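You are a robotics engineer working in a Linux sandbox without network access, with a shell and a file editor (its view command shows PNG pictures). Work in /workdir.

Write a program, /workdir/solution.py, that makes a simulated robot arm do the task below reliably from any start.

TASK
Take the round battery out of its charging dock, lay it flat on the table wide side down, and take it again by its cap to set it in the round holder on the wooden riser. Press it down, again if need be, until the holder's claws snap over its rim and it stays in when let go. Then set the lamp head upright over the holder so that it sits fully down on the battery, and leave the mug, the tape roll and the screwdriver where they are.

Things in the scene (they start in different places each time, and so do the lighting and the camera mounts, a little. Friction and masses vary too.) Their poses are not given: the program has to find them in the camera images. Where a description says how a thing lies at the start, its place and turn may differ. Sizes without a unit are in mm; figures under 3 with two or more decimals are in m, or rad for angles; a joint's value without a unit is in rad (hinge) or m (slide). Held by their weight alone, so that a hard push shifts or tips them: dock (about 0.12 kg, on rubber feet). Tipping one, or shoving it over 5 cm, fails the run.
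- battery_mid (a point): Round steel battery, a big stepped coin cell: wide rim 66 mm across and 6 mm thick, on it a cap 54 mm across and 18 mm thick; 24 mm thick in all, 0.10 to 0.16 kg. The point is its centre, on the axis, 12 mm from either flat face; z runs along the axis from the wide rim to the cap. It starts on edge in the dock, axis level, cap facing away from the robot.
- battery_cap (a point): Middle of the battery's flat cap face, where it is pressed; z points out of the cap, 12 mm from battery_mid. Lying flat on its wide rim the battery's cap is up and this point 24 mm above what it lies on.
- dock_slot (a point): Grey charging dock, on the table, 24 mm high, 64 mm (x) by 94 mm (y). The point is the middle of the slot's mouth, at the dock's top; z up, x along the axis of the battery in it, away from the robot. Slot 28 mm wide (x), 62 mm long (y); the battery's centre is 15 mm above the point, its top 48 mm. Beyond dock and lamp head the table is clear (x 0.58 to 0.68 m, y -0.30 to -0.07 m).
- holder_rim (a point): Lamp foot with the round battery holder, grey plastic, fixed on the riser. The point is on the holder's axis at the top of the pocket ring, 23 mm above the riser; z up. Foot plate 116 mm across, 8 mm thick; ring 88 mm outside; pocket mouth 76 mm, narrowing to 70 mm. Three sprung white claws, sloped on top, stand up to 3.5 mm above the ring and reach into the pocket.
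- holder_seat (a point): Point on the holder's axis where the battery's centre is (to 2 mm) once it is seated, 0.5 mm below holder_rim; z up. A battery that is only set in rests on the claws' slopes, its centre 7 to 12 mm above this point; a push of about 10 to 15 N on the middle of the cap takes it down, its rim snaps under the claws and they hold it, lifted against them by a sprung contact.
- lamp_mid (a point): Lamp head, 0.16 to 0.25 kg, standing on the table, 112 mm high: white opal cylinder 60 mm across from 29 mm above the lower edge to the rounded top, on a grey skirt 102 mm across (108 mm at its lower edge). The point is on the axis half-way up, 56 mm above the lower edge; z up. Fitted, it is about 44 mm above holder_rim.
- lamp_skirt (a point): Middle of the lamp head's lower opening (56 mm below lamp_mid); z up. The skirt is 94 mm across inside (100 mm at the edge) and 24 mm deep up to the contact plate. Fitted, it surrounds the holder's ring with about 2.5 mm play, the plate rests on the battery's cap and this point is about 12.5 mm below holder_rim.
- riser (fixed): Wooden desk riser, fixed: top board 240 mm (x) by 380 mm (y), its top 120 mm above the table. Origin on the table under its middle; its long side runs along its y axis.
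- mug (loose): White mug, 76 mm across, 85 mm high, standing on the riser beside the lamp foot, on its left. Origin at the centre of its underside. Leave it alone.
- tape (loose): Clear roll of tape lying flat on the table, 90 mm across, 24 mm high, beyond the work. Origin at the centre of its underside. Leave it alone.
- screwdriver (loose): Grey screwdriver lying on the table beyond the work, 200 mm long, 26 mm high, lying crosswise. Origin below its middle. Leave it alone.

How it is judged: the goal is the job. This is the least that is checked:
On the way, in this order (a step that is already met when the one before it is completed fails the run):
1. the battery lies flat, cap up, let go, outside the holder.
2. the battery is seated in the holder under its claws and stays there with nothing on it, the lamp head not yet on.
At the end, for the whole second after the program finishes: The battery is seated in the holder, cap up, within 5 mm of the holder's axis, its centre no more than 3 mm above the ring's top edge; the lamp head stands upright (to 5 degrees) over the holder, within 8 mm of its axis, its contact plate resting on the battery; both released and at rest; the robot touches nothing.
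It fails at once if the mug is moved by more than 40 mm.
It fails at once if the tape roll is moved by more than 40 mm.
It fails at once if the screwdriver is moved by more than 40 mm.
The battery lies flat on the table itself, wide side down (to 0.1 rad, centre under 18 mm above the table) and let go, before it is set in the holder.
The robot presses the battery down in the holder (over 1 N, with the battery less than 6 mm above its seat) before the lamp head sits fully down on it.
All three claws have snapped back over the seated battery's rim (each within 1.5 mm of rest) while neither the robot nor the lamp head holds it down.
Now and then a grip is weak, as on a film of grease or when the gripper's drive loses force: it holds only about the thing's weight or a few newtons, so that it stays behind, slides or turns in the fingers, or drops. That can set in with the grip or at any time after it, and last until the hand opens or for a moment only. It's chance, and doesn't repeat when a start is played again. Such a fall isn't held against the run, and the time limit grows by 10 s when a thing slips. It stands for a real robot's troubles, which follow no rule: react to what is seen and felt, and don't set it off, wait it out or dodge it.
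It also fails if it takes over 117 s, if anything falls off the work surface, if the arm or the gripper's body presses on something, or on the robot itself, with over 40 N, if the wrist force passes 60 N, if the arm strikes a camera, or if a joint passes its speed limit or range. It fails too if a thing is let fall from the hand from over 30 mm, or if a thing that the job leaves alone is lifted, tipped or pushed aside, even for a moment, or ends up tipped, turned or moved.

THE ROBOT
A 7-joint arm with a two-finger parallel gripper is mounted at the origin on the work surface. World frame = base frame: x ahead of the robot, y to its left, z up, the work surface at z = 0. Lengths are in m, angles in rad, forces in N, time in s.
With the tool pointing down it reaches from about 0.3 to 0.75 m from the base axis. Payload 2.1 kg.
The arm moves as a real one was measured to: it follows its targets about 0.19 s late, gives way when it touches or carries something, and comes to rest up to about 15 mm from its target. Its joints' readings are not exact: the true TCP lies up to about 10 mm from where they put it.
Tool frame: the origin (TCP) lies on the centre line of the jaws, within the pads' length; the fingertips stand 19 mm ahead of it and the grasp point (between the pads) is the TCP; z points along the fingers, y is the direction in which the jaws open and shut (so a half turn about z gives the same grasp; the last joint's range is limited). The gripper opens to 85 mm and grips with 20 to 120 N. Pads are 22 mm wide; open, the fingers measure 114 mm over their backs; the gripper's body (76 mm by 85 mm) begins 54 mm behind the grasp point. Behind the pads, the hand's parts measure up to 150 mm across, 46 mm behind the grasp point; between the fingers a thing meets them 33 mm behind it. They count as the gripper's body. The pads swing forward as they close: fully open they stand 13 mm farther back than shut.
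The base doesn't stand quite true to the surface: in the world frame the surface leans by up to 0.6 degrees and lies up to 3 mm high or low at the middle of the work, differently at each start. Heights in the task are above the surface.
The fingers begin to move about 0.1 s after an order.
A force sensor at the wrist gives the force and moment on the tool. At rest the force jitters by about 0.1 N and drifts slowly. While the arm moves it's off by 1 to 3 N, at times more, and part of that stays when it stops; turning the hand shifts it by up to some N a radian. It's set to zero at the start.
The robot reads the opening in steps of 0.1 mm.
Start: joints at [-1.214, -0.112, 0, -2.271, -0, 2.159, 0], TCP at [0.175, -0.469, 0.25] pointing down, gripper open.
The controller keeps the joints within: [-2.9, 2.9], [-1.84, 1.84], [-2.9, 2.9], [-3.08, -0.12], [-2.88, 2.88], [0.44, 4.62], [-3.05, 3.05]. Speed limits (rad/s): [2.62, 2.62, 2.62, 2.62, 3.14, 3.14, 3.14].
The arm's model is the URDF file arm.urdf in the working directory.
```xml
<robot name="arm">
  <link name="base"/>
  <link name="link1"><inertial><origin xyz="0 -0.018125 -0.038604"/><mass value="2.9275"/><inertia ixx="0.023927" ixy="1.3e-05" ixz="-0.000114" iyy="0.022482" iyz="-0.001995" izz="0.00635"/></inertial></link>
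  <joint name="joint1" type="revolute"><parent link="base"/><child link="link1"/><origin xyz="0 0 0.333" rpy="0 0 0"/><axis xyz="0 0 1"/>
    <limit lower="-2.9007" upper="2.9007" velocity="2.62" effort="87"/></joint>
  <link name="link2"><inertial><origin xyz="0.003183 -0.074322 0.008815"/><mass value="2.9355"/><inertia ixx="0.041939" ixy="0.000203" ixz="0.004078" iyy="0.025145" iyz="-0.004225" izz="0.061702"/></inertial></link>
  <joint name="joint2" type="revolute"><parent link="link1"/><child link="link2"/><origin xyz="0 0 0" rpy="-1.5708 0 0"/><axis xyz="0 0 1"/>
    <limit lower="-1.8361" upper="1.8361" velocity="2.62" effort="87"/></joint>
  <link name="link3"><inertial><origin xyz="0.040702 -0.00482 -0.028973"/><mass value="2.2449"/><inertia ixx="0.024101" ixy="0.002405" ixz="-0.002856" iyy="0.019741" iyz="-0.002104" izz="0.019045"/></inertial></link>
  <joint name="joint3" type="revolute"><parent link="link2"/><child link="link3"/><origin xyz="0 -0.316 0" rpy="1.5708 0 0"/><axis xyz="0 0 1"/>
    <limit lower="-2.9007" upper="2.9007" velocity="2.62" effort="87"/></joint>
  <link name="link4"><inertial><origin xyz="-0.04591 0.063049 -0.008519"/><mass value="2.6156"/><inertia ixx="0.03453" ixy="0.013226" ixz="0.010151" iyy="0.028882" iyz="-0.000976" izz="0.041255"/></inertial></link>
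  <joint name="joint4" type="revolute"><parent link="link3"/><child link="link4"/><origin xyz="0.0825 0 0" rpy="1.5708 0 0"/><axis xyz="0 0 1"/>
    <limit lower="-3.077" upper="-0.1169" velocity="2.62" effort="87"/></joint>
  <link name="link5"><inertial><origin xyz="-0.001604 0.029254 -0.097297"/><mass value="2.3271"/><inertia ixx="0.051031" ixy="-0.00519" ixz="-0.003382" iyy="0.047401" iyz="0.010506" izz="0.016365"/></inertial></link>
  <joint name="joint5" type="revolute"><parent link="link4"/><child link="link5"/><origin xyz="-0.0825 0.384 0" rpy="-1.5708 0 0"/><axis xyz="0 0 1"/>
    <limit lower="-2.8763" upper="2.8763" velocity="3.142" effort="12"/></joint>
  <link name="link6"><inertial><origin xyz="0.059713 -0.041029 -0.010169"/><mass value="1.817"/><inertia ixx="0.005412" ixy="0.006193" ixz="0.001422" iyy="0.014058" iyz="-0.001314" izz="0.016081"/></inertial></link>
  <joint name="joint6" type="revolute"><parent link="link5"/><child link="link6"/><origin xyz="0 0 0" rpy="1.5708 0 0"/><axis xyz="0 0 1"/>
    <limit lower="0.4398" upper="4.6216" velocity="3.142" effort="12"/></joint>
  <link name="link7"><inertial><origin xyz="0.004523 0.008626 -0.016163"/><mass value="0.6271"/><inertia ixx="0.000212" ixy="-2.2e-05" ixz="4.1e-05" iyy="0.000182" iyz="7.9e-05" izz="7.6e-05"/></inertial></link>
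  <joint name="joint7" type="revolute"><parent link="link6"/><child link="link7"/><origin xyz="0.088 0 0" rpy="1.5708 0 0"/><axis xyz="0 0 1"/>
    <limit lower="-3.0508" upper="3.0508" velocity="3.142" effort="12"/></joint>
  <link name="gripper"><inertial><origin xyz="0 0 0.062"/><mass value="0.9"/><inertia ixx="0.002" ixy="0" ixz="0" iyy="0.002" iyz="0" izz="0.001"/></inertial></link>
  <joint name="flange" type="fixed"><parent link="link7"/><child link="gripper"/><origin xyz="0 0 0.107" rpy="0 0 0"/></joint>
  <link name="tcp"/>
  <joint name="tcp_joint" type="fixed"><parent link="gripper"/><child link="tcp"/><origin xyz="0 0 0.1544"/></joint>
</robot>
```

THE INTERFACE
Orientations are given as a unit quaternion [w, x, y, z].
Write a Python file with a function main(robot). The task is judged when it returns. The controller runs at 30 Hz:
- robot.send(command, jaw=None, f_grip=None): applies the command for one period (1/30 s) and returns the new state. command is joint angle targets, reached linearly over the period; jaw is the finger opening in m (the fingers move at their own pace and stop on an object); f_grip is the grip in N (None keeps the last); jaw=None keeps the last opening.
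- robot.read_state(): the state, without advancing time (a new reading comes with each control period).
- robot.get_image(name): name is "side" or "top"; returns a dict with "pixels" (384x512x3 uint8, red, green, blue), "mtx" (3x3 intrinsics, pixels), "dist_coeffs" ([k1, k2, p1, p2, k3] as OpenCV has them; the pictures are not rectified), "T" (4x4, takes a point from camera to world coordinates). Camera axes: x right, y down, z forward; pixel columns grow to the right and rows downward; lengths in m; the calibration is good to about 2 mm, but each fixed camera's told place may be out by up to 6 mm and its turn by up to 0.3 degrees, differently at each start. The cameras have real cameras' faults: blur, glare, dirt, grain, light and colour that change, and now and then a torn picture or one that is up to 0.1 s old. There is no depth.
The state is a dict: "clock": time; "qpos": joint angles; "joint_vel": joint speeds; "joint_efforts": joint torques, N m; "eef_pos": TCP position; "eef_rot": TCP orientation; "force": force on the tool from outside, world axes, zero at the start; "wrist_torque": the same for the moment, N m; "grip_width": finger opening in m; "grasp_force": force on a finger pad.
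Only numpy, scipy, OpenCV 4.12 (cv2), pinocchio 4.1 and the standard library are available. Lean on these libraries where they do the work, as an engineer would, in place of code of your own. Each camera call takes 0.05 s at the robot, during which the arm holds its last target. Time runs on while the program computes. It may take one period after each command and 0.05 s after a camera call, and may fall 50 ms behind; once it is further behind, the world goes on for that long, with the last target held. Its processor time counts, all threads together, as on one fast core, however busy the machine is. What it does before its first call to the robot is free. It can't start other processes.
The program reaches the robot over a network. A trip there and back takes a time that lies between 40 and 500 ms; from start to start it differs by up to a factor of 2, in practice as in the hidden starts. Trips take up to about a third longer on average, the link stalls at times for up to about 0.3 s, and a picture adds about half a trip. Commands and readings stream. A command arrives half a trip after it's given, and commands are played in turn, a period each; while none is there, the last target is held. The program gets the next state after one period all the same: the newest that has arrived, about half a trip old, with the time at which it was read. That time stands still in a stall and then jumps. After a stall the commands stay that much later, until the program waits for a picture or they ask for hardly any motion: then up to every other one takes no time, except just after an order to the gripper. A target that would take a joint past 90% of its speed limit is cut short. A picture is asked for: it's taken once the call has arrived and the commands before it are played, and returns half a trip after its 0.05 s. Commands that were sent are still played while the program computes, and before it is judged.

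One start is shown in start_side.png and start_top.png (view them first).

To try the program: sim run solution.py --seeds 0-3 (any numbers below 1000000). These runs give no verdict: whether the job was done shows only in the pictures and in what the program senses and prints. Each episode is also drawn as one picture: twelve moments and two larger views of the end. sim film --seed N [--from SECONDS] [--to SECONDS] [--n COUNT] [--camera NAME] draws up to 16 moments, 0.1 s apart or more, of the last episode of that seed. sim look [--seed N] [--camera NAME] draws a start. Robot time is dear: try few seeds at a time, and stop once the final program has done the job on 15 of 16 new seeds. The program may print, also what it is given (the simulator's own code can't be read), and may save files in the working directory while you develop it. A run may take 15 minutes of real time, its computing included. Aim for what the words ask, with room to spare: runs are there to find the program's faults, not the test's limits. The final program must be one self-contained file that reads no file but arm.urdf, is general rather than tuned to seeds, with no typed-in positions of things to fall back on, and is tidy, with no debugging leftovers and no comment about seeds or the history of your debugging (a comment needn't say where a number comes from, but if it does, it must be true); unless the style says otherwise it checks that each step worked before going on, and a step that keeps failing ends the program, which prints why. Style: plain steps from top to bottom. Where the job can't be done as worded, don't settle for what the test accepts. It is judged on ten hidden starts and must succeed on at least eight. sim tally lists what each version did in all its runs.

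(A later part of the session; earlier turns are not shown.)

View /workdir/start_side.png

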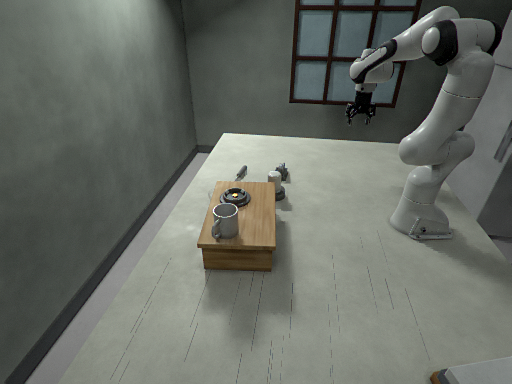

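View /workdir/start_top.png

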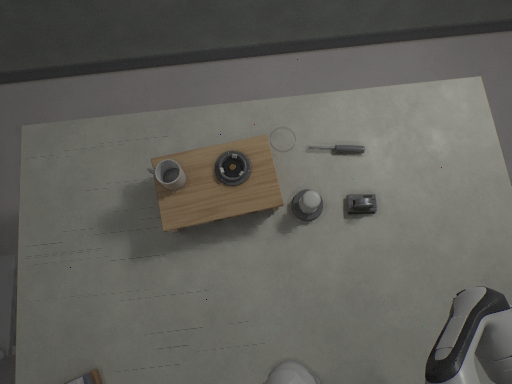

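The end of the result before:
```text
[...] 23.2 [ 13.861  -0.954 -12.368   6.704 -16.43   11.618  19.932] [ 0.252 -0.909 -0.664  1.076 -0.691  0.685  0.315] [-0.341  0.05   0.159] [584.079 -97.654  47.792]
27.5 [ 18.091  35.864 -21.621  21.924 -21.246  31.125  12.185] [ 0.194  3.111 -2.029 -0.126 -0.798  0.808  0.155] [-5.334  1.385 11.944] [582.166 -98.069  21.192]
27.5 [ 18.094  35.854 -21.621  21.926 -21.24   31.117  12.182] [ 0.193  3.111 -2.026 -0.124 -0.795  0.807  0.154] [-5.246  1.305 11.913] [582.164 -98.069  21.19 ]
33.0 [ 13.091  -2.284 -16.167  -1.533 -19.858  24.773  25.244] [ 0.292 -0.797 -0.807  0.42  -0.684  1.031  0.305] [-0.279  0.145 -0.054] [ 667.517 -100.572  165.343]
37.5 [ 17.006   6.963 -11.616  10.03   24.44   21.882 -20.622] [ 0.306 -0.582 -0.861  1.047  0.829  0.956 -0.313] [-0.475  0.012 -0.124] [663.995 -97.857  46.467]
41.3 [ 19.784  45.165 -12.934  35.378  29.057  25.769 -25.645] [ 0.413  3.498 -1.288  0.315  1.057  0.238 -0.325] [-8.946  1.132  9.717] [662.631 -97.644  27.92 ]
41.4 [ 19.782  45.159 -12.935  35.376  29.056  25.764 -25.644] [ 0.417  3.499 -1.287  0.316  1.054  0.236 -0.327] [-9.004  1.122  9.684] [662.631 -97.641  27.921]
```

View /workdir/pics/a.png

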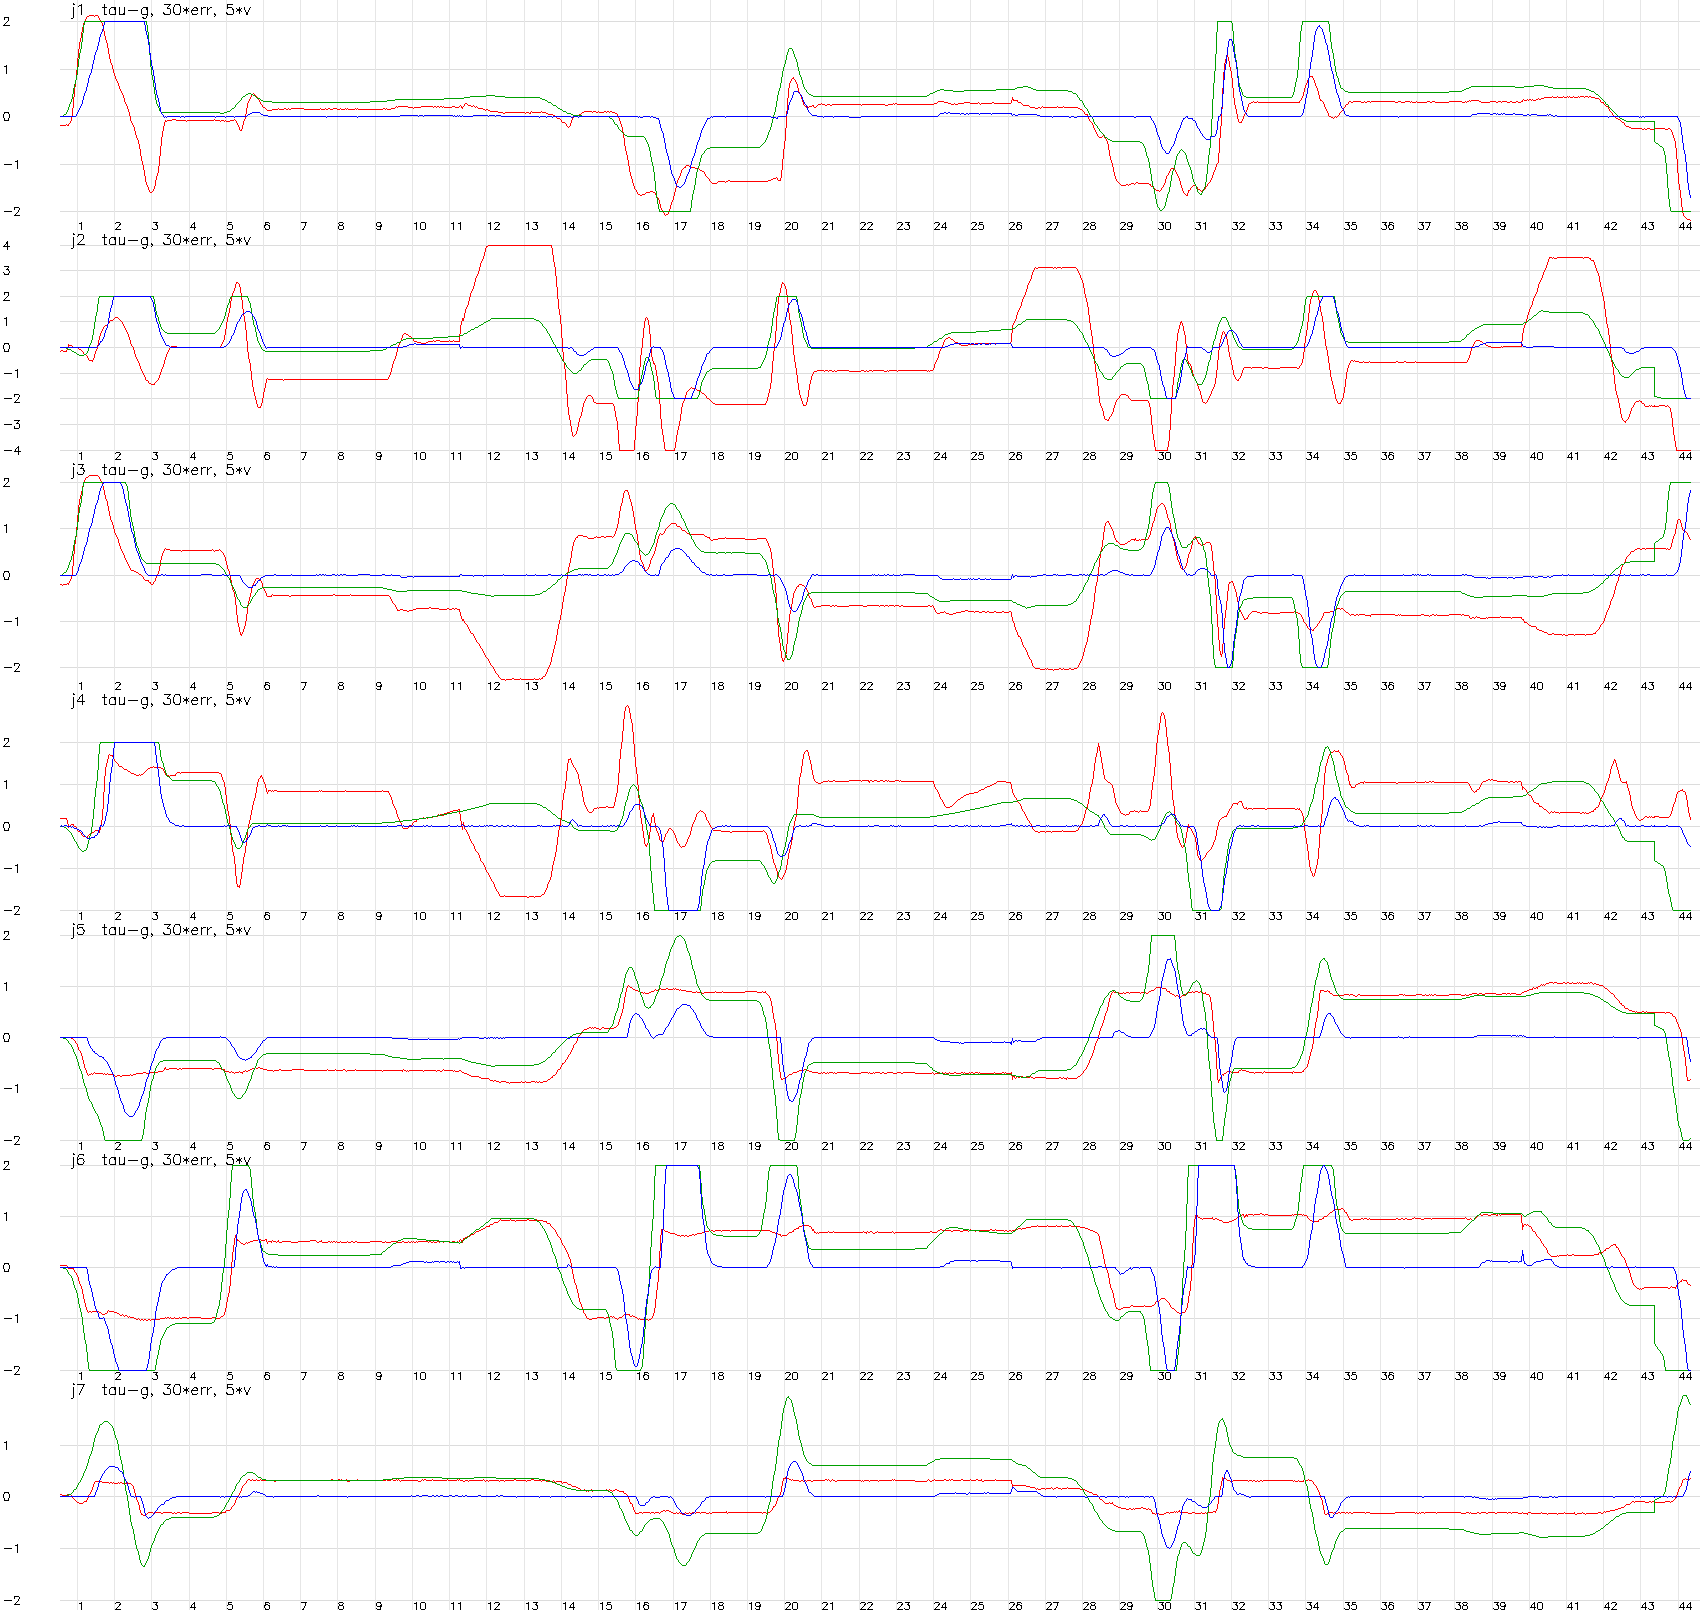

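```bash
cd /workdir; cat >> dev/id.py <<'E'
print('----')
ok=np.where(t<43)[0][20:]
for fr in ('tcp','gripper'):
  Jf=np.array([pin.computeFrameJacobian(M,D,x,M.getFrameId(fr),pin.LOCAL_WORLD_ALIGNED).copy() for x in q])
  for d in (5,6,7,8,9):
    A=[];b=[]
    for i in ok:
        e=qc[i-d]-q[i];Jl,Ja=Jf[i][:3],Jf[i][3:]
        A.append(np.c_[np.diag(e),Jl.T@Jl@e,Ja.T@Ja@e,-np.diag(v[i]),-Jl.T@Jl@v[i],-Ja.T@Ja@v[i],np.eye(7)]);b.append(r[i])
    A=np.vstack(A);b=np.hstack(b);w=np.ones(len(b))
    for k in range(8):
        x=np.linalg.lstsq(A*w[:,None],b*w,rcond=None)[0];res=A@x-b;w=1/np.sqrt(1+(res/.05)**2)
    print(fr,d,np.median(abs(res)).round(4),res.std().round(3),x.round(1))
a=np.gradient(v,axis=0)*30
inert=np.array([pin.rnea(M,D,q[i],v[i],a[i]).copy() for i in range(len(q))])
fr=tau-inert;free=np.abs(f).max(1)<3
for j in range(7):
    print(j+1,[ (np.median(fr[m,j]).round(2),fr[m,j].std().round(2),m.sum()) for m in (free&(v[:,j]>.01),free&(v[:,j]<-.01))])
E
python3 dev/id.py | sed -n '/----/,$p'
```

```text
----
tcp 5 0.1003 0.291 [ 48.8  55.2  49.9   5.2  33.4  21.4  14.  242.1   2.6   9.   11.9   8.7   1.9   4.9   3.    2.4  30.1   0.6  -0.3  -0.   -0.2  -0.1  -0.   -0.    0. ]
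tcp 6 0.0915 0.236 [ 52.5  52.1  48.8  10.1  33.2  25.   14.7 275.5   0.3   8.5  10.1   6.7   3.2   4.1   3.    2.1  26.9   0.2  -0.4  -0.   -0.2  -0.2  -0.1  -0.1   0. ]
tcp 7 0.0919 0.254 [ 52.9  56.7  51.8   9.5  32.9  23.   14.  272.5   3.    7.4   9.8   5.8   2.4   3.    1.9   1.6  17.7   0.4  -0.4   0.   -0.2  -0.2  -0.   -0.1   0. ]
tcp 8 0.1058 0.306 [ 52.9  55.9  50.2   7.3  32.8  23.   14.2 276.9   2.4   5.4   8.1   3.6   1.5   2.    1.1   1.1  10.8   0.2  -0.4   0.   -0.2  -0.2  -0.   -0.1   0. ]
tcp 9 0.1117 0.367 [ 52.3  56.4  48.7   7.6  32.9  22.5  14.1 270.9   2.1   3.2   6.4   1.5   1.1   0.9   0.2   0.6   2.8   0.   -0.4   0.   -0.2  -0.2  -0.   -0.1   0. ]
gripper 5 0.0396 0.245 [ 39.4  32.3  53.   18.4  35.4  24.5  11.1 362.5  13.7   7.5   7.7   9.9   5.4   5.5   3.6   2.1  48.6   2.6  -0.4  -0.   -0.2  -0.   -0.   -0.    0. ]
gripper 6 0.0281 0.101 [ 39.6  33.1  52.8  20.4  35.3  25.   10.9 376.3  14.1   6.3   7.5   7.9   5.3   4.6   3.    1.8  40.6   2.2  -0.4   0.   -0.2  -0.1  -0.   -0.    0. ]
gripper 7 0.0226 0.064 [ 39.3  31.7  52.7  23.8  35.4  25.5  11.  394.   13.9   5.1   6.6   6.2   5.1   3.6   2.3   1.4  31.3   1.6  -0.4   0.   -0.2  -0.1  -0.   -0.    0. ]
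gripper 8 0.0288 0.174 [ 39.5  31.9  52.8  23.7  35.3  25.3  10.9 391.9  14.1   3.7   5.9   4.2   4.3   2.4   1.5   1.   19.2   1.2  -0.4   0.1  -0.2  -0.1  -0.   -0.    0. ]
gripper 9 0.0346 0.266 [ 39.5  32.   52.8  23.3  35.3  25.1  10.9 391.2  14.1   2.    5.    2.    3.2   1.3   0.6   0.6   7.3   0.7  -0.4   0.1  -0.2  -0.2  -0.   -0.    0. ]
1 [(np.float64(0.31), np.float64(0.21), np.int64(243)), (np.float64(-1.42), np.float64(0.17), np.int64(93))]
2 [(np.float64(0.13), np.float64(0.17), np.int64(293)), (np.float64(-2.53), np.float64(0.29), np.int64(167))]
3 [(np.float64(0.86), np.float64(0.11), np.int64(172)), (np.float64(-0.83), np.float64(0.1), np.int64(189))]
4 [(np.float64(1.17), np.float64(0.16), np.int64(165)), (np.float64(-0.16), np.float64(0.14), np.int64(138))]
5 [(np.float64(0.89), np.float64(0.04), np.int64(129)), (np.float64(-0.69), np.float64(0.04), np.int64(188))]
6 [(np.float64(0.72), np.float64(0.2), np.int64(312)), (np.float64(-0.89), np.float64(0.14), np.int64(144))]
7 [(np.float64(0.31), np.float64(0.02), np.int64(133)), (np.float64(-0.31), np.float64(0.01), np.int64(121))]
```

```bash
cd /workdir; cat > dev/grab.py <<'E'
import pickle, time
def main(robot):
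    out={'top':[robot.get_image('top') for i in range(3)], 'side':[robot.get_image('side')]}
    n=time.time_ns();print(n,round(robot.read_state()['clock'],2))
    pickle.dump(out,open('data/start_%d.pkl'%n,'wb'))
E
sim run dev/grab.py --seeds 8-23 | grep -v -e peaks -e printed | paste - - | awk '{print $2,$(NF-1),$NF}'
cat > dev/m2.py <<'E'
import pickle,glob,cv2,numpy as np
from mont import ortho
T=[]
for f in sorted(glob.glob('data/start*.pkl'))[8:]:
    d=pickle.load(open(f,'rb'))
    T.append(ortho(d['top'][0],0,.25,.9,-.55,.6,.0025)[...,::-1])
cv2.imwrite('pics/a.png',np.vstack([np.hstack(T[i:i+4]) for i in range(0,16,4)]))
E
python3 dev/m2.py
```

View /workdir/pics/a.png

```text
8: 1799218006412118547 1.06
9: 1799218007101388397 1.43
10: 1799218006497931457 1.23
11: 1799218006601225319 1.04
12: 1799218013978240927 1.45
13: 1799218013896886512 1.39
14: 1799218013871599389 1.25
15: 1799218014653931966 1.12
16: 1799218020703410701 1.17
17: 1799218020861829402 1.38
18: 1799218020598474985 0.94
19: 1799218022018613975 1.02
20: 1799218027621805034 1.33
21: 1799218027977745564 1.19
22: 1799218027553115880 1.16
23: 1799218030001127617 1.63
run 16 run
```

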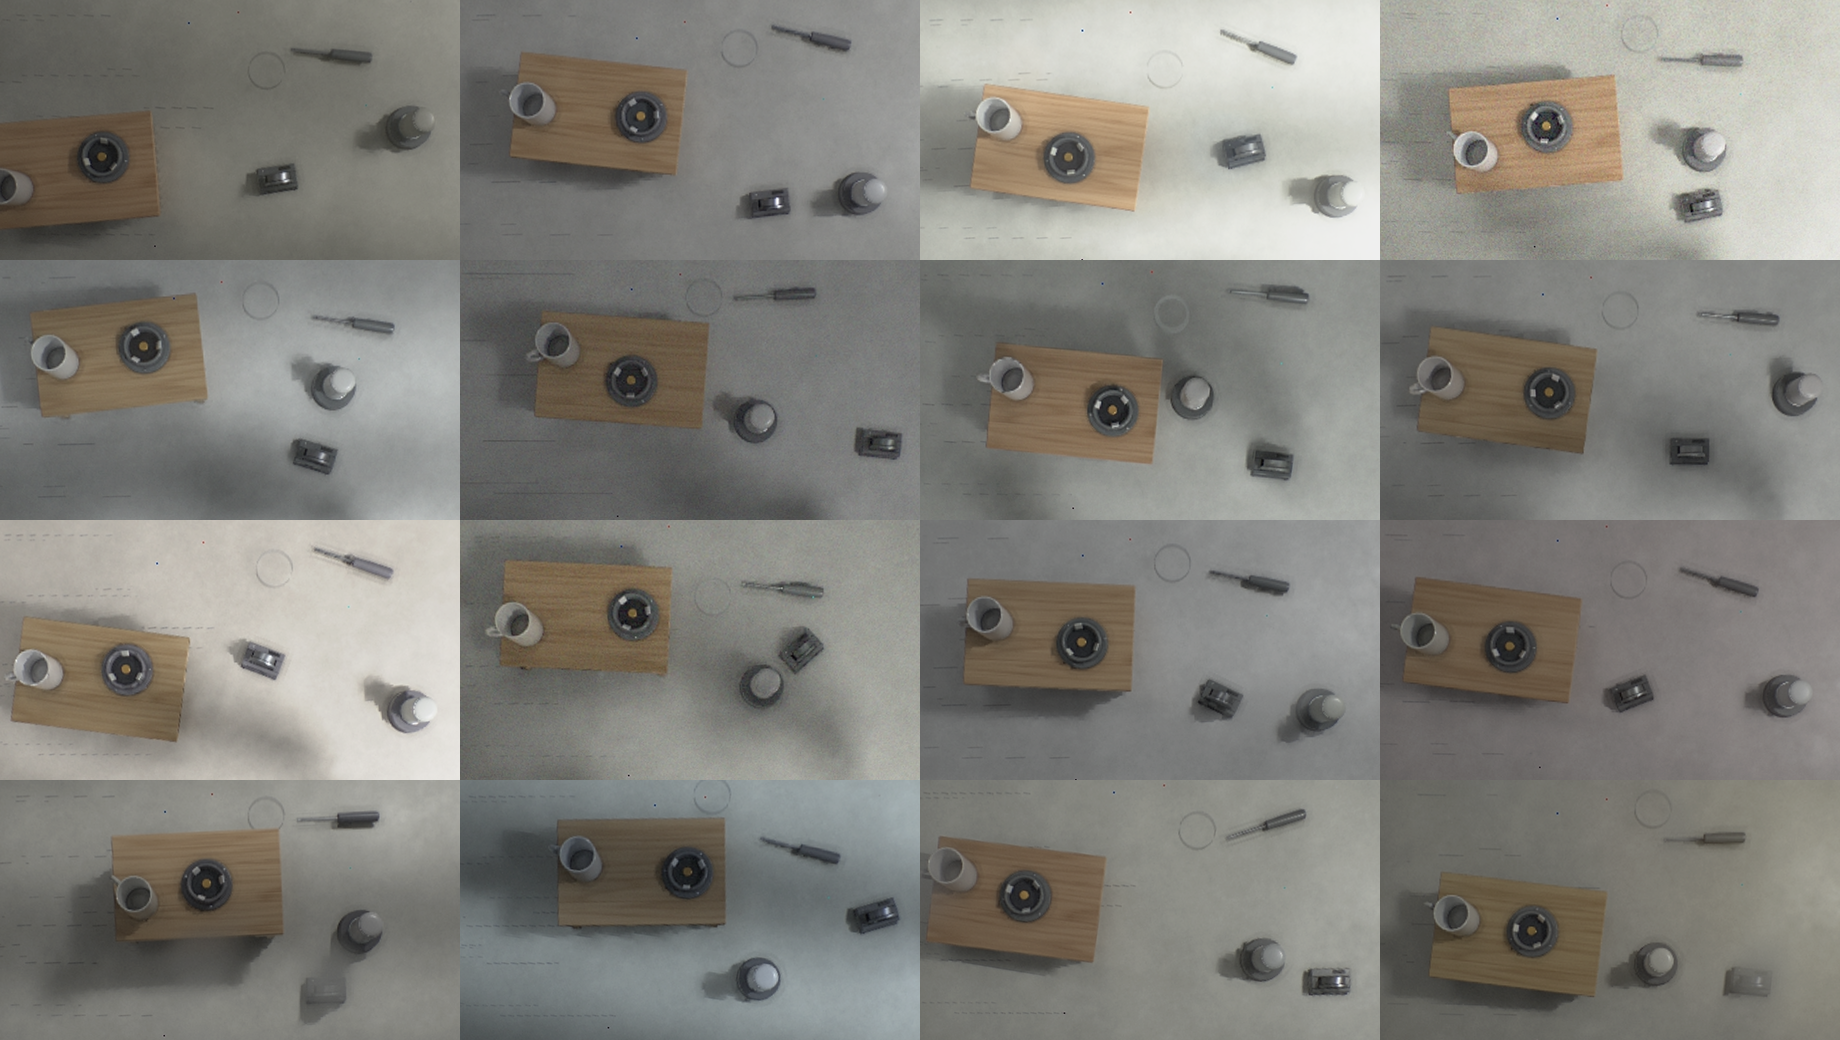

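```bash
cd /workdir; cat > dev/vis.py <<'E'
import numpy as np, cv2
from scipy.optimize import minimize
from scipy.spatial.transform import Rotation
UP=np.array([0,0,1.])
RIM_R,CAP_R=.033,.027
RISER_TOP=.120
def turn(yaw): return Rotation.from_euler('z',yaw).as_matrix()
#<
# An edge model is an array with a row for each edge point: position (3), outward normal (3), and the
# contrast expected there (+1 darker inside, -1 lighter inside, 0 either way).

def ring(radius, z, contrast, count=36):
    angle = np.linspace(0, 2 * np.pi, count, endpoint=False)
    normal = np.c_[np.cos(angle), np.sin(angle), np.zeros(count)]
    return np.c_[radius * normal + z * UP, normal, np.full(count, contrast)]


def rectangle(size_x, size_y, z, contrast, spacing):
    rows = []
    for side in (-1, 1):
        rows += [(side * size_x / 2, y, z, side, 0, 0, contrast)
                 for y in np.linspace(-0.45, 0.45, round(size_y / spacing)) * size_y]
        rows += [(x, side * size_y / 2, z, 0, side, 0, contrast)
                 for x in np.linspace(-0.45, 0.45, round(size_x / spacing)) * size_x]
    return np.array(rows)


def outline(lower, upper, towards_camera):
    """Outline of an upright prism: the near part of its lower edge and the far part of its upper edge."""
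    near = lower[:, 3:6] @ towards_camera > 0
    return np.vstack([lower[near], upper[~near]])


def holder_edges(towards_camera):
    plate = outline(ring(0.058, 0, 1, 48), ring(0.058, 0.008, 1, 48), towards_camera)
    return np.vstack([plate, ring(0.037, 0.023, 1, 30), ring(0.009, 0.012, -1, 8)])


def lamp_edges(towards_camera):
    skirt = outline(ring(0.054, 0.002, 1, 48), ring(0.051, 0.027, 1, 48), towards_camera)
    opal = outline(ring(0.030, 0.029, -1, 24), ring(0.030, 0.104, 0, 24), towards_camera)
    hidden = (skirt[:, 3:6] @ towards_camera < -0.85 * np.linalg.norm(towards_camera[:2])) \
        & (np.linalg.norm(towards_camera[:2]) > 0.24)
    return np.vstack([skirt[~hidden], opal])


def dock_edges(towards_camera):
    return outline(rectangle(0.064, 0.094, 0.002, 1, 0.005), rectangle(0.064, 0.094, 0.024, 1, 0.005), towards_camera)


def riser_edges(towards_camera):
    return rectangle(0.240, 0.380, 0, 0, 0.012)


def mug_edges(towards_camera):
    return np.vstack([outline(ring(0.038, 0, 0), ring(0.038, 0.085, 0), towards_camera), ring(0.033, 0.085, 0, 24)])


def battery_edges(towards_camera):
    return np.vstack([outline(ring(RIM_R, 0, 0), ring(RIM_R, 0.006, 0), towards_camera), ring(CAP_R, 0.024, 0)])


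class View:
    """What the top camera sees (the median of a few pictures), and edge matching in it."""

    CELL = 0.003

    def __init__(self, shots):
        self.mtx, self.dist = np.array(shots[0]["mtx"]), np.array(shots[0]["dist_coeffs"])
        self.pose = np.array(shots[0]["T"])
        frames = [np.log(shot["pixels"].astype(np.float32) + 10) for shot in shots]
        self.colour = np.median([frame - frame.mean() for frame in frames], axis=0)
        grey = cv2.GaussianBlur(self.colour.mean(axis=2), (0, 0), 0.6)
        self.slope = np.dstack([cv2.Scharr(grey, cv2.CV_32F, 1, 0), cv2.Scharr(grey, cv2.CV_32F, 0, 1)]) / 32
        size = np.linalg.norm(self.slope, axis=2)
        self.slope /= (cv2.GaussianBlur(size, (0, 0), 2.5) + 2 * np.median(size))[..., None]

    def project(self, points):
        local = (points - self.pose[:3, 3]) @ self.pose[:3, :3]
        pixels = cv2.projectPoints(local.reshape(-1, 3), np.zeros(3), np.zeros(3), self.mtx, self.dist)[0]
        return pixels.reshape(*points.shape[:-1], 2).astype(np.float32)

    def towards_camera(self, point):
        return (self.pose[:3, 3] - point) / np.linalg.norm(self.pose[:3, 3] - point)

    def place(self, model, point, rotation):
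        """Pixels, pixel normals and contrasts of a model's edges in a given pose."""
        edges = model(self.towards_camera(point) @ rotation)
        world = point + edges[:, :3] @ rotation.T
        pixels, ahead = self.project(np.stack([world, world + 0.002 * edges[:, 3:6] @ rotation.T]))
        normals = ahead - pixels
        return pixels, normals / np.linalg.norm(normals, axis=1, keepdims=True), edges[:, 6]

    def match(self, pixels, normals, contrast):
        """Mean edge strength along each row of pixels."""
        slope = cv2.remap(self.slope, pixels, None, cv2.INTER_CUBIC)
        across = slope[..., 0] * normals[:, 0] + slope[..., 1] * normals[:, 1]
        along = slope[..., 0] * normals[:, 1] - slope[..., 1] * normals[:, 0]
        across = np.where(contrast == 0, np.abs(across), across * contrast)
        return np.mean(np.maximum(across, -0.3 * across) - 0.5 * np.abs(along), axis=-1)

    def find(self, model, area, z, yaws=(0.0,), tile=0.15):
        """Best pose of a model that stands at height z within area (x0, x1, y0, y1): point, yaw, score."""
        candidates = []
        for xs in np.array_split(np.arange(*area[:2], 0.004), np.ceil((area[1] - area[0]) / tile)):
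            for ys in np.array_split(np.arange(*area[2:], 0.004), np.ceil((area[3] - area[2]) / tile)):
                grid = np.stack(np.meshgrid(xs, ys, [z]), axis=-1).reshape(-1, 3)
                middle = grid.mean(axis=0)
                shifts = self.project(grid) - self.project(middle)
                for yaw in yaws:
                    pixels, normals, contrast = (a[::2] for a in self.place(model, middle, turn(yaw)))
                    scores = self.match(pixels + shifts[:, None], normals, contrast)
                    candidates.append((scores.max(), grid[scores.argmax()], yaw))
        candidates.sort(key=lambda c: -c[0])
        fits = [self.refine(model, point, yaw, len(yaws) > 1) for _, point, yaw in candidates[:3]]
        return max(fits, key=lambda fit: fit[2])

    def refine(self, model, point, yaw, turns):
        def pose(step):
            return point + [step[0], step[1], 0], yaw + (step[2] / 0.04 if turns else 0)

        def cost(step):
            at, angle = pose(step)
            pixels, normals, contrast = self.place(model, at, turn(angle))
            return -self.match(pixels[None], normals, contrast)[0]

        count = 3 if turns else 2
        simplex = np.vstack([np.zeros(count), 0.002 * np.eye(count)])
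        best = minimize(cost, simplex[0], method="Nelder-Mead",
                        options=dict(initial_simplex=simplex, xatol=2e-4, fatol=0.01, maxfev=70))
        return *pose(best.x), -best.fun
#>
E
cat > dev/tv.py <<'E'
import pickle,glob,time,sys
from vis import *
cv2.setNumThreads(1)
np.set_printoptions(precision=3,suppress=True,linewidth=160)
def crop(v,shots,model,p,yaw,half=24,k=6,draw=True):
    c=v.project(p+[0,0,.02]).round().astype(int);im=np.median([s['pixels'] for s in shots],0).astype(np.uint8)
    im=cv2.getRectSubPix(im,(2*half+1,2*half+1),(float(c[0]),float(c[1])))[...,::-1]
    im=cv2.resize(cv2.normalize(im,None,0,255,cv2.NORM_MINMAX),None,fx=k,fy=k,interpolation=cv2.INTER_CUBIC)
    if draw:
      for u in v.place(model,p,turn(yaw))[0]:
        cv2.circle(im,tuple(int(x) for x in ((u-c+half+.5)*k)),1,(0,0,255),-1)
    return im
if __name__=='__main__':
  A={k:[] for k in 'dlh'};out=[]
  for f in sorted(glob.glob('data/start*.pkl')):
    d=pickle.load(open(f,'rb'))['top'];t=time.process_time();v=View(d)
    r=v.find(riser_edges,(.4,.8,.05,.55),.12,np.arange(-.3,.31,.03),.3);t1=time.process_time()-t
    h=v.find(holder_edges,(r[0][0]-.1,r[0][0]+.1,r[0][1]-.17,r[0][1]+.1),.12)
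    m=v.find(mug_edges,(r[0][0]-.12,r[0][0]+.12,h[0][1]+.09,r[0][1]+.2),.12)
    l=v.find(lamp_edges,(.3,.66,-.54,.06),0)
    k=v.find(dock_edges,(.3,.66,-.54,.06),0,np.arange(-.75,.76,.15))
    print('%.2f %.2f'%(t1,time.process_time()-t),*['%s %.2f s%.2f |'%(x[0][:2],x[1],x[2]) for x in (r,h,m,l,k)])
    out.append((r,h,m,l,k))
    A['d'].append(crop(v,d,dock_edges,*k[:2]));A['l'].append(crop(v,d,lamp_edges,*l[:2]));A['h'].append(crop(v,d,holder_edges,*h[:2]))
  for k in A:cv2.imwrite('pics/%s.png'%k,np.vstack([np.hstack(A[k][i:i+6]) for i in range(0,24,6)]))
  pickle.dump(out,open('data/layouts.pkl','wb'))
E
python3 dev/tv.py
```

View /workdir/pics/d.png

View /workdir/pics/l.png

```text
0.55 0.88 [0.489 0.297] 0.03 s1.35 | [0.464 0.222] 0.00 s1.17 | [0.503 0.416] 0.00 s1.26 | [ 0.508 -0.244] 0.00 s1.37 | [ 0.425 -0.065] 0.53 s1.10 |
0.57 0.90 [0.666 0.158] -0.15 s1.53 | [0.68  0.126] 0.00 s0.93 | [0.69 0.29] 0.00 s1.33 | [ 0.434 -0.056] 0.00 s1.58 | [ 0.495 -0.228] 0.01 s1.59 |
0.56 0.91 [0.652 0.225] -0.12 s1.41 | [0.652 0.179] 0.00 s1.20 | [0.651 0.356] 0.00 s1.38 | [ 0.463 -0.021] 0.00 s1.53 | [ 0.51  -0.291] 0.24 s1.36 |
0.56 0.89 [0.776 0.3  ] -0.00 s0.98 | [0.681 0.165] 0.00 s0.22 | [0.819 0.421] 0.00 s0.41 | [ 0.368 -0.244] 0.00 s1.42 | [ 0.487 -0.157] -0.05 s1.19 |
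0.53 0.85 [0.538 0.343] -0.14 s1.30 | [0.534 0.274] 0.00 s1.18 | [0.585 0.474] 0.00 s1.31 | [ 0.483 -0.336] 0.00 s1.42 | [ 0.511 -0.116] -0.19 s1.69 |
0.53 0.86 [0.781 0.248] -0.01 s1.00 | [0.696 0.093] 0.00 s0.27 | [0.825 0.369] 0.00 s0.44 | [ 0.406 -0.143] 0.00 s1.75 | [ 0.541 -0.365] 0.16 s1.28 |
0.56 0.90 [0.536 0.318] -0.04 s1.26 | [0.563 0.263] 0.00 s1.11 | [0.555 0.44 ] 0.00 s1.11 | [ 0.537 -0.024] 0.00 s1.63 | [ 0.4   -0.247] 0.27 s1.35 |
0.62 1.01 [0.587 0.357] -0.08 s1.50 | [0.572 0.328] 0.00 s1.31 | [0.621 0.485] 0.00 s1.19 | [ 0.558 -0.409] 0.00 s1.33 | [ 0.433 -0.248] -0.11 s1.66 |
0.58 0.91 [0.465 0.388] 0.08 s1.25 | [0.493 0.313] 0.00 s1.12 | [0.423 0.511] 0.00 s1.43 | [ 0.58  -0.415] 0.00 s1.18 | [ 0.452 -0.09 ] 0.14 s1.57 |
0.57 0.90 [0.595 0.234] -0.11 s1.55 | [0.585 0.136] 0.00 s1.18 | [0.604 0.367] 0.00 s1.46 | [ 0.417 -0.396] 0.00 s1.41 | [ 0.392 -0.17 ] 0.11 s1.56 |
0.54 0.86 [0.514 0.234] -0.15 s1.13 | [0.488 0.208] 0.00 s1.27 | [0.567 0.355] 0.00 s1.40 | [ 0.41  -0.436] 0.00 s1.11 | [ 0.52  -0.207] 0.23 s1.36 |
0.56 0.88 [0.543 0.196] 0.09 s1.09 | [0.559 0.169] 0.00 s0.94 | [0.497 0.319] 0.00 s1.49 | [ 0.524 -0.207] 0.00 s1.26 | [ 0.384 -0.2  ] 0.20 s0.96 |
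0.54 0.87 [0.631 0.279] 0.12 s1.03 | [0.647 0.22 ] 0.00 s1.04 | [0.616 0.407] 0.00 s1.50 | [ 0.579 -0.23 ] 0.00 s1.36 | [ 0.408 -0.184] -0.30 s1.53 |
0.55 0.87 [0.79  0.177] -0.00 s0.79 | [0.698 0.239] 0.00 s0.24 | [0.669 0.338] 0.00 s0.64 | [ 0.497 -0.137] 0.00 s1.54 | [ 0.439 -0.444] -0.12 s1.33 |
0.55 0.89 [0.521 0.2  ] -0.09 s1.15 | [0.504 0.112] 0.00 s1.12 | [0.568 0.328] 0.00 s1.42 | [ 0.554 -0.078] 0.00 s1.50 | [ 0.387 -0.275] -0.14 s1.50 |
0.56 0.89 [0.55  0.259] -0.13 s1.20 | [0.543 0.162] 0.00 s1.23 | [0.569 0.394] 0.00 s1.43 | [ 0.564 -0.432] 0.00 s1.45 | [ 0.421 -0.17 ] -0.02 s1.77 |
0.56 0.88 [0.486 0.319] -0.13 s1.22 | [0.505 0.256] 0.00 s0.85 | [0.5  0.44] 0.00 s1.47 | [ 0.422 -0.419] 0.00 s1.28 | [ 0.546 -0.055] -0.37 s1.52 |
0.55 0.87 [0.78  0.258] -0.00 s0.92 | [0.752 0.164] 0.00 s0.23 | [0.685 0.381] 0.00 s0.41 | [ 0.484 -0.152] 0.00 s1.48 | [ 0.57 -0.25] 0.72 s1.53 |
0.54 0.87 [0.59  0.255] -0.05 s1.62 | [0.569 0.18 ] 0.00 s1.28 | [0.614 0.374] 0.00 s1.34 | [ 0.426 -0.39 ] 0.00 s1.31 | [ 0.453 -0.147] -0.45 s1.48 |
0.54 0.86 [0.578 0.293] -0.14 s1.41 | [0.56  0.249] 0.00 s1.36 | [0.579 0.427] 0.00 s1.36 | [ 0.46  -0.408] 0.00 s1.42 | [ 0.465 -0.028] 0.37 s1.58 |
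0.52 0.83 [0.609 0.101] 0.05 s1.28 | [0.608 0.078] 0.00 s1.23 | [0.569 0.226] 0.00 s1.21 | [ 0.52  -0.294] 0.00 s1.48 | [ 0.373 -0.21 ] 0.01 s0.76 |
0.53 0.86 [0.642 0.14 ] 0.01 s1.54 | [0.636 0.035] 0.00 s1.11 | [0.656 0.267] 0.00 s1.39 | [ 0.403 -0.143] 0.00 s1.58 | [ 0.559 -0.435] 0.28 s1.38 |
0.54 0.85 [0.58  0.331] -0.12 s1.55 | [0.586 0.309] 0.00 s1.17 | [0.634 0.457] 0.00 s1.26 | [ 0.451 -0.251] 0.00 s1.34 | [ 0.396 -0.403] -0.01 s1.30 |
0.53 0.84 [0.5   0.237] -0.12 s1.62 | [0.504 0.203] 0.00 s1.05 | [0.532 0.362] 0.00 s1.48 | [ 0.44  -0.087] 0.00 s1.53 | [ 0.397 -0.307] -0.11 s1.13 |
```

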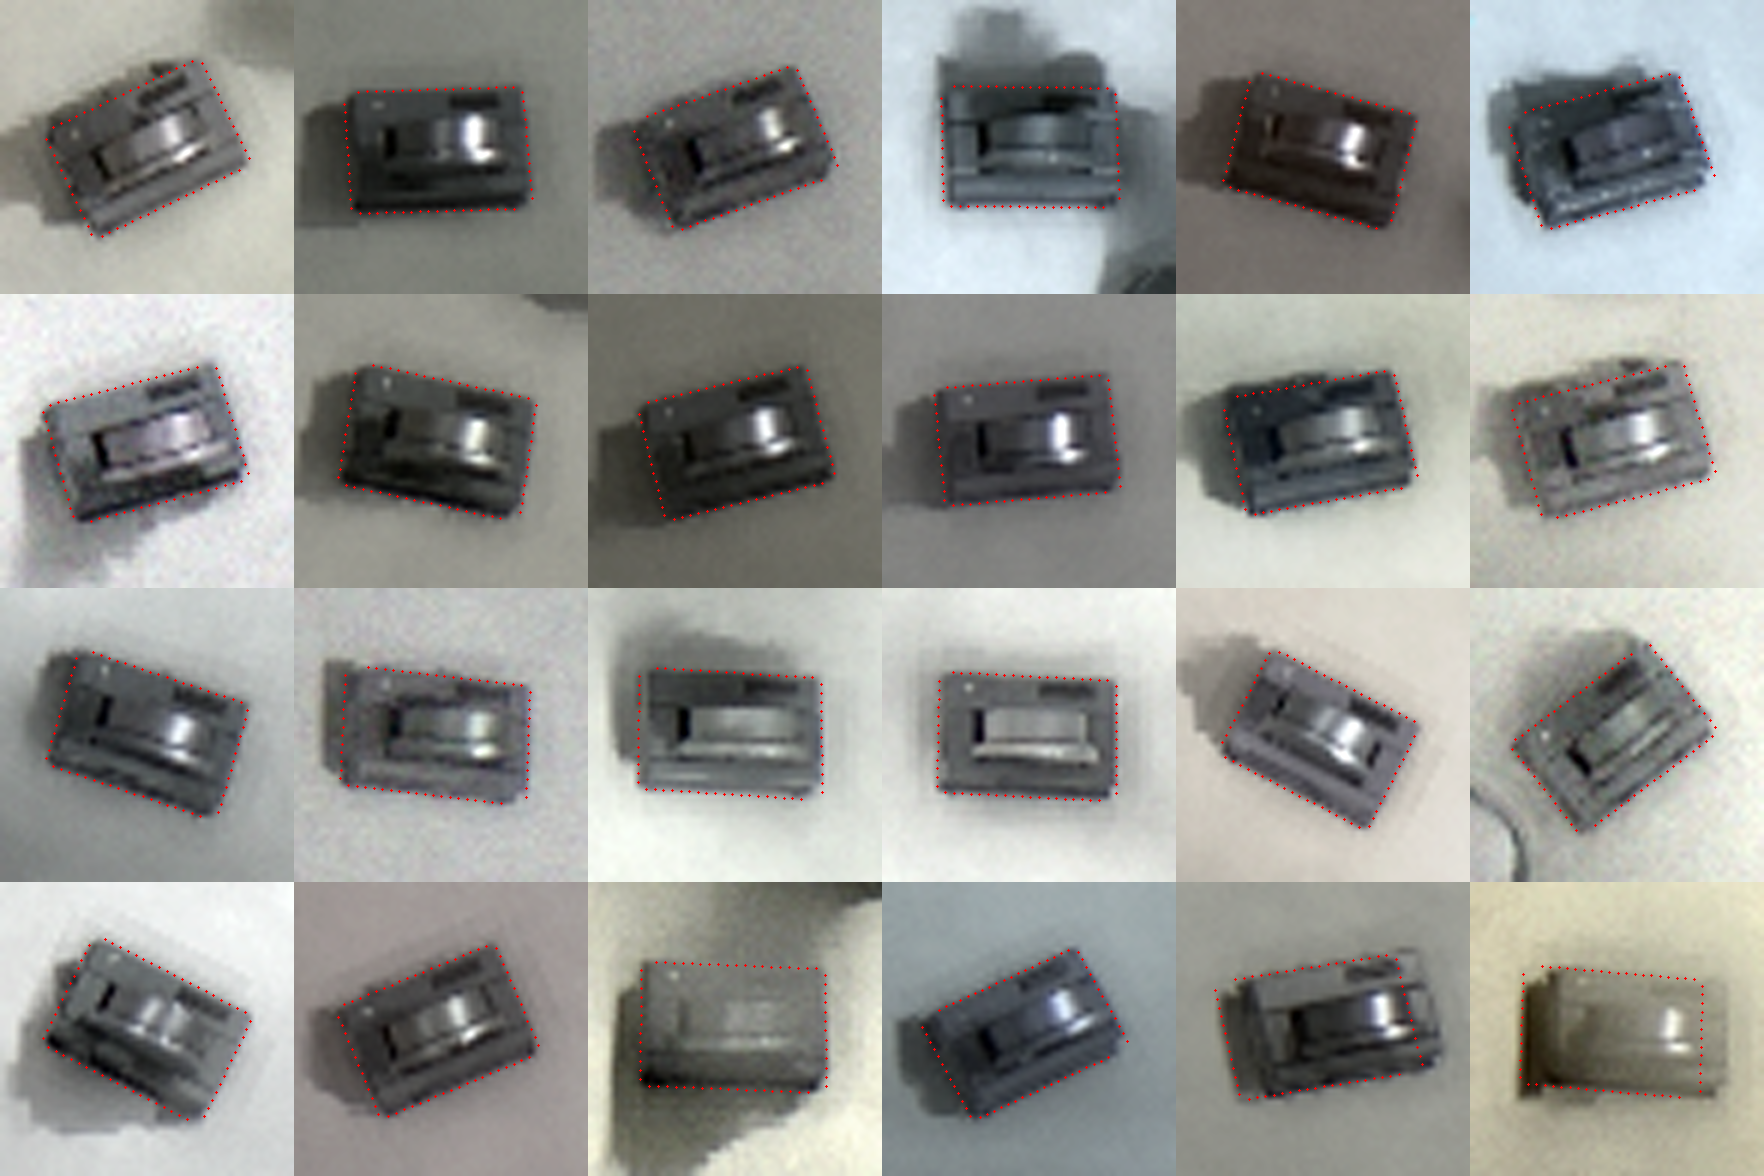

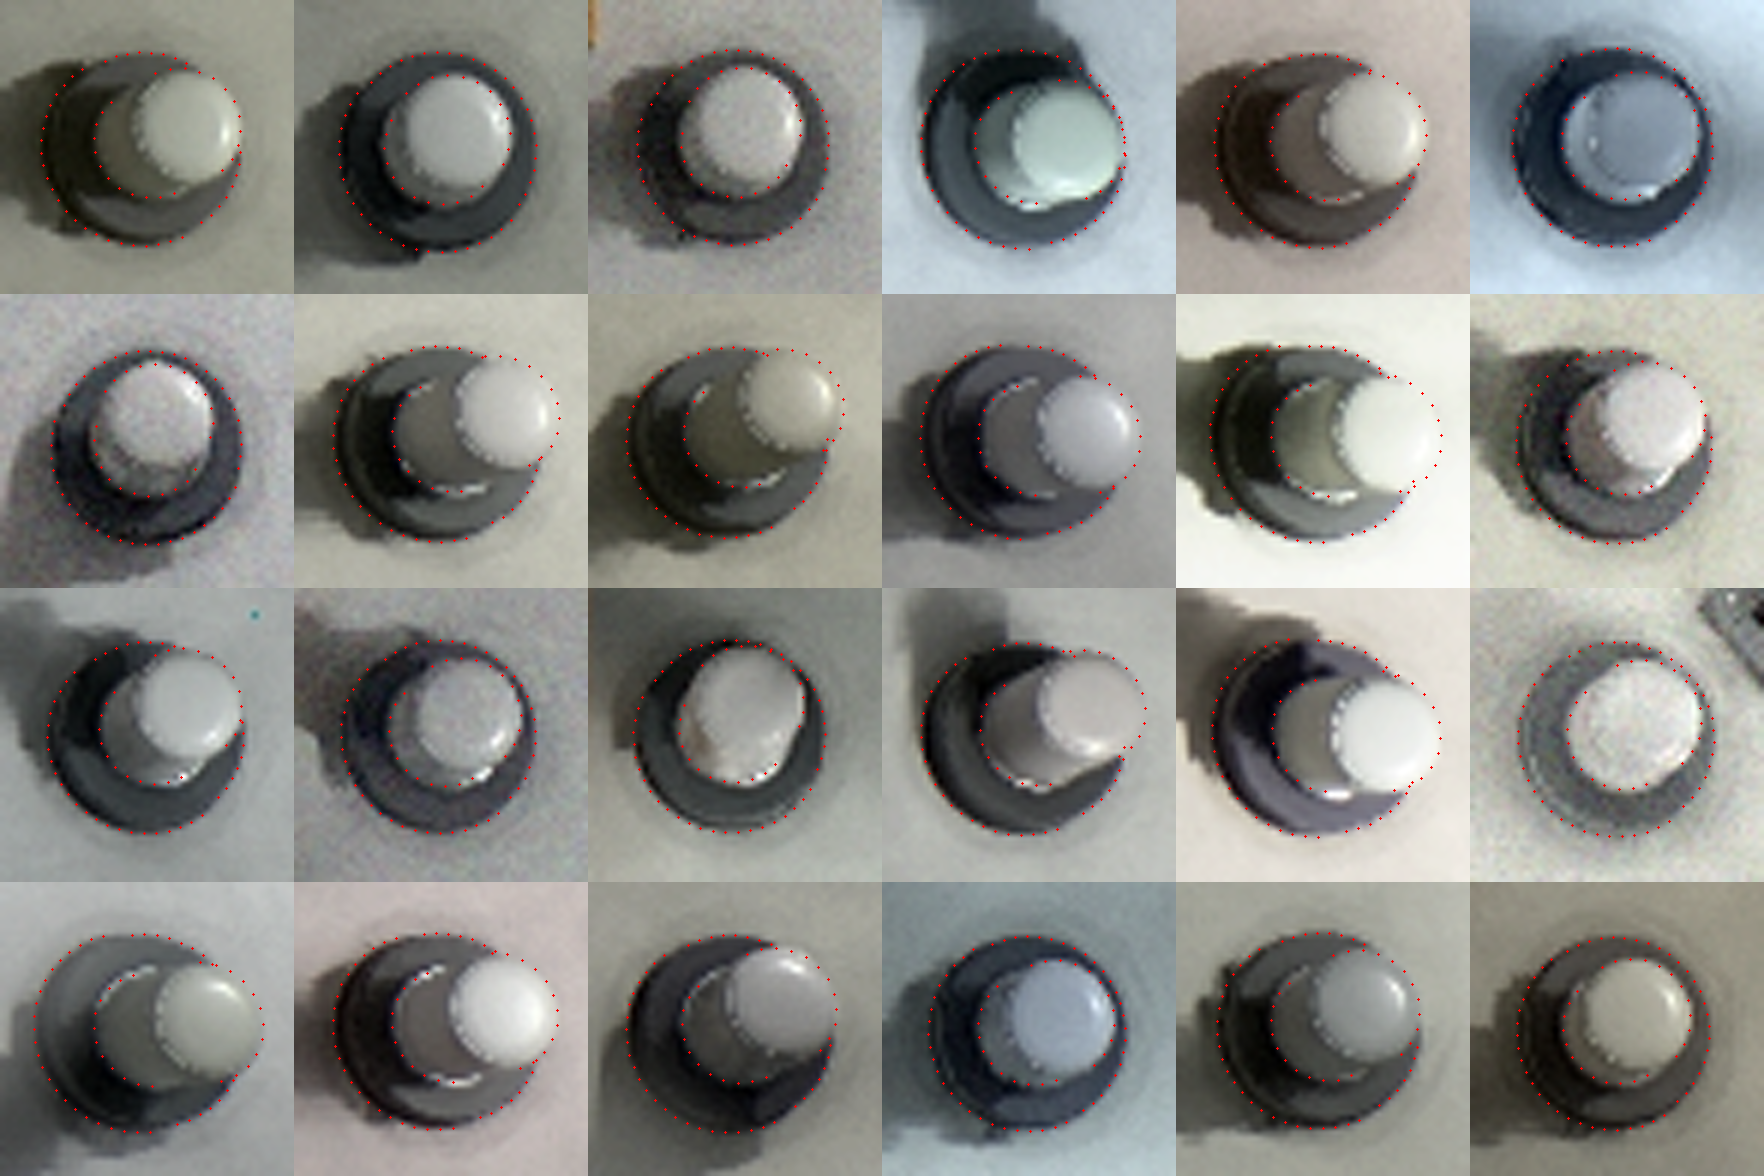

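```bash
cd /workdir; cat > dev/avg.py <<'E'
import pickle,glob
from vis import *
lay=pickle.load(open('data/layouts.pkl','rb'));out=[]
fs=sorted(glob.glob('data/start*.pkl'));V=[View(pickle.load(open(f,'rb'))['top']) for f in fs]
for idx,z in ((4,.024),(4,.066),(1,.012),(1,.023)):
  acc=[]
  for v,l in list(zip(V,lay))[:22]:
    if l[idx][2]<.8:continue
    p,yaw,_=l[idx];g=np.arange(.07,-.07,-.0003);Y,X=np.meshgrid(g,g)
    P=np.stack([X,Y,0*X+z],-1)@turn(yaw).T+p
    im=cv2.remap(v.colour.mean(2),v.project(P),None,cv2.INTER_CUBIC);acc.append((im-im.mean())/im.std())
  im=cv2.cvtColor(cv2.normalize(np.mean(acc,0),None,0,255,cv2.NORM_MINMAX).astype(np.uint8),cv2.COLOR_GRAY2BGR)
  for a in range(-60,61,10):
    for b in range(-60,61,10):cv2.circle(im,(round((70-a)/.3),round((70-b)/.3)),1+(a==b==0),(0,0,255),-1)
  out.append(im)
cv2.imwrite('pics/a.png',np.hstack(out))
E
python3 dev/avg.py
```

View /workdir/pics/a.png

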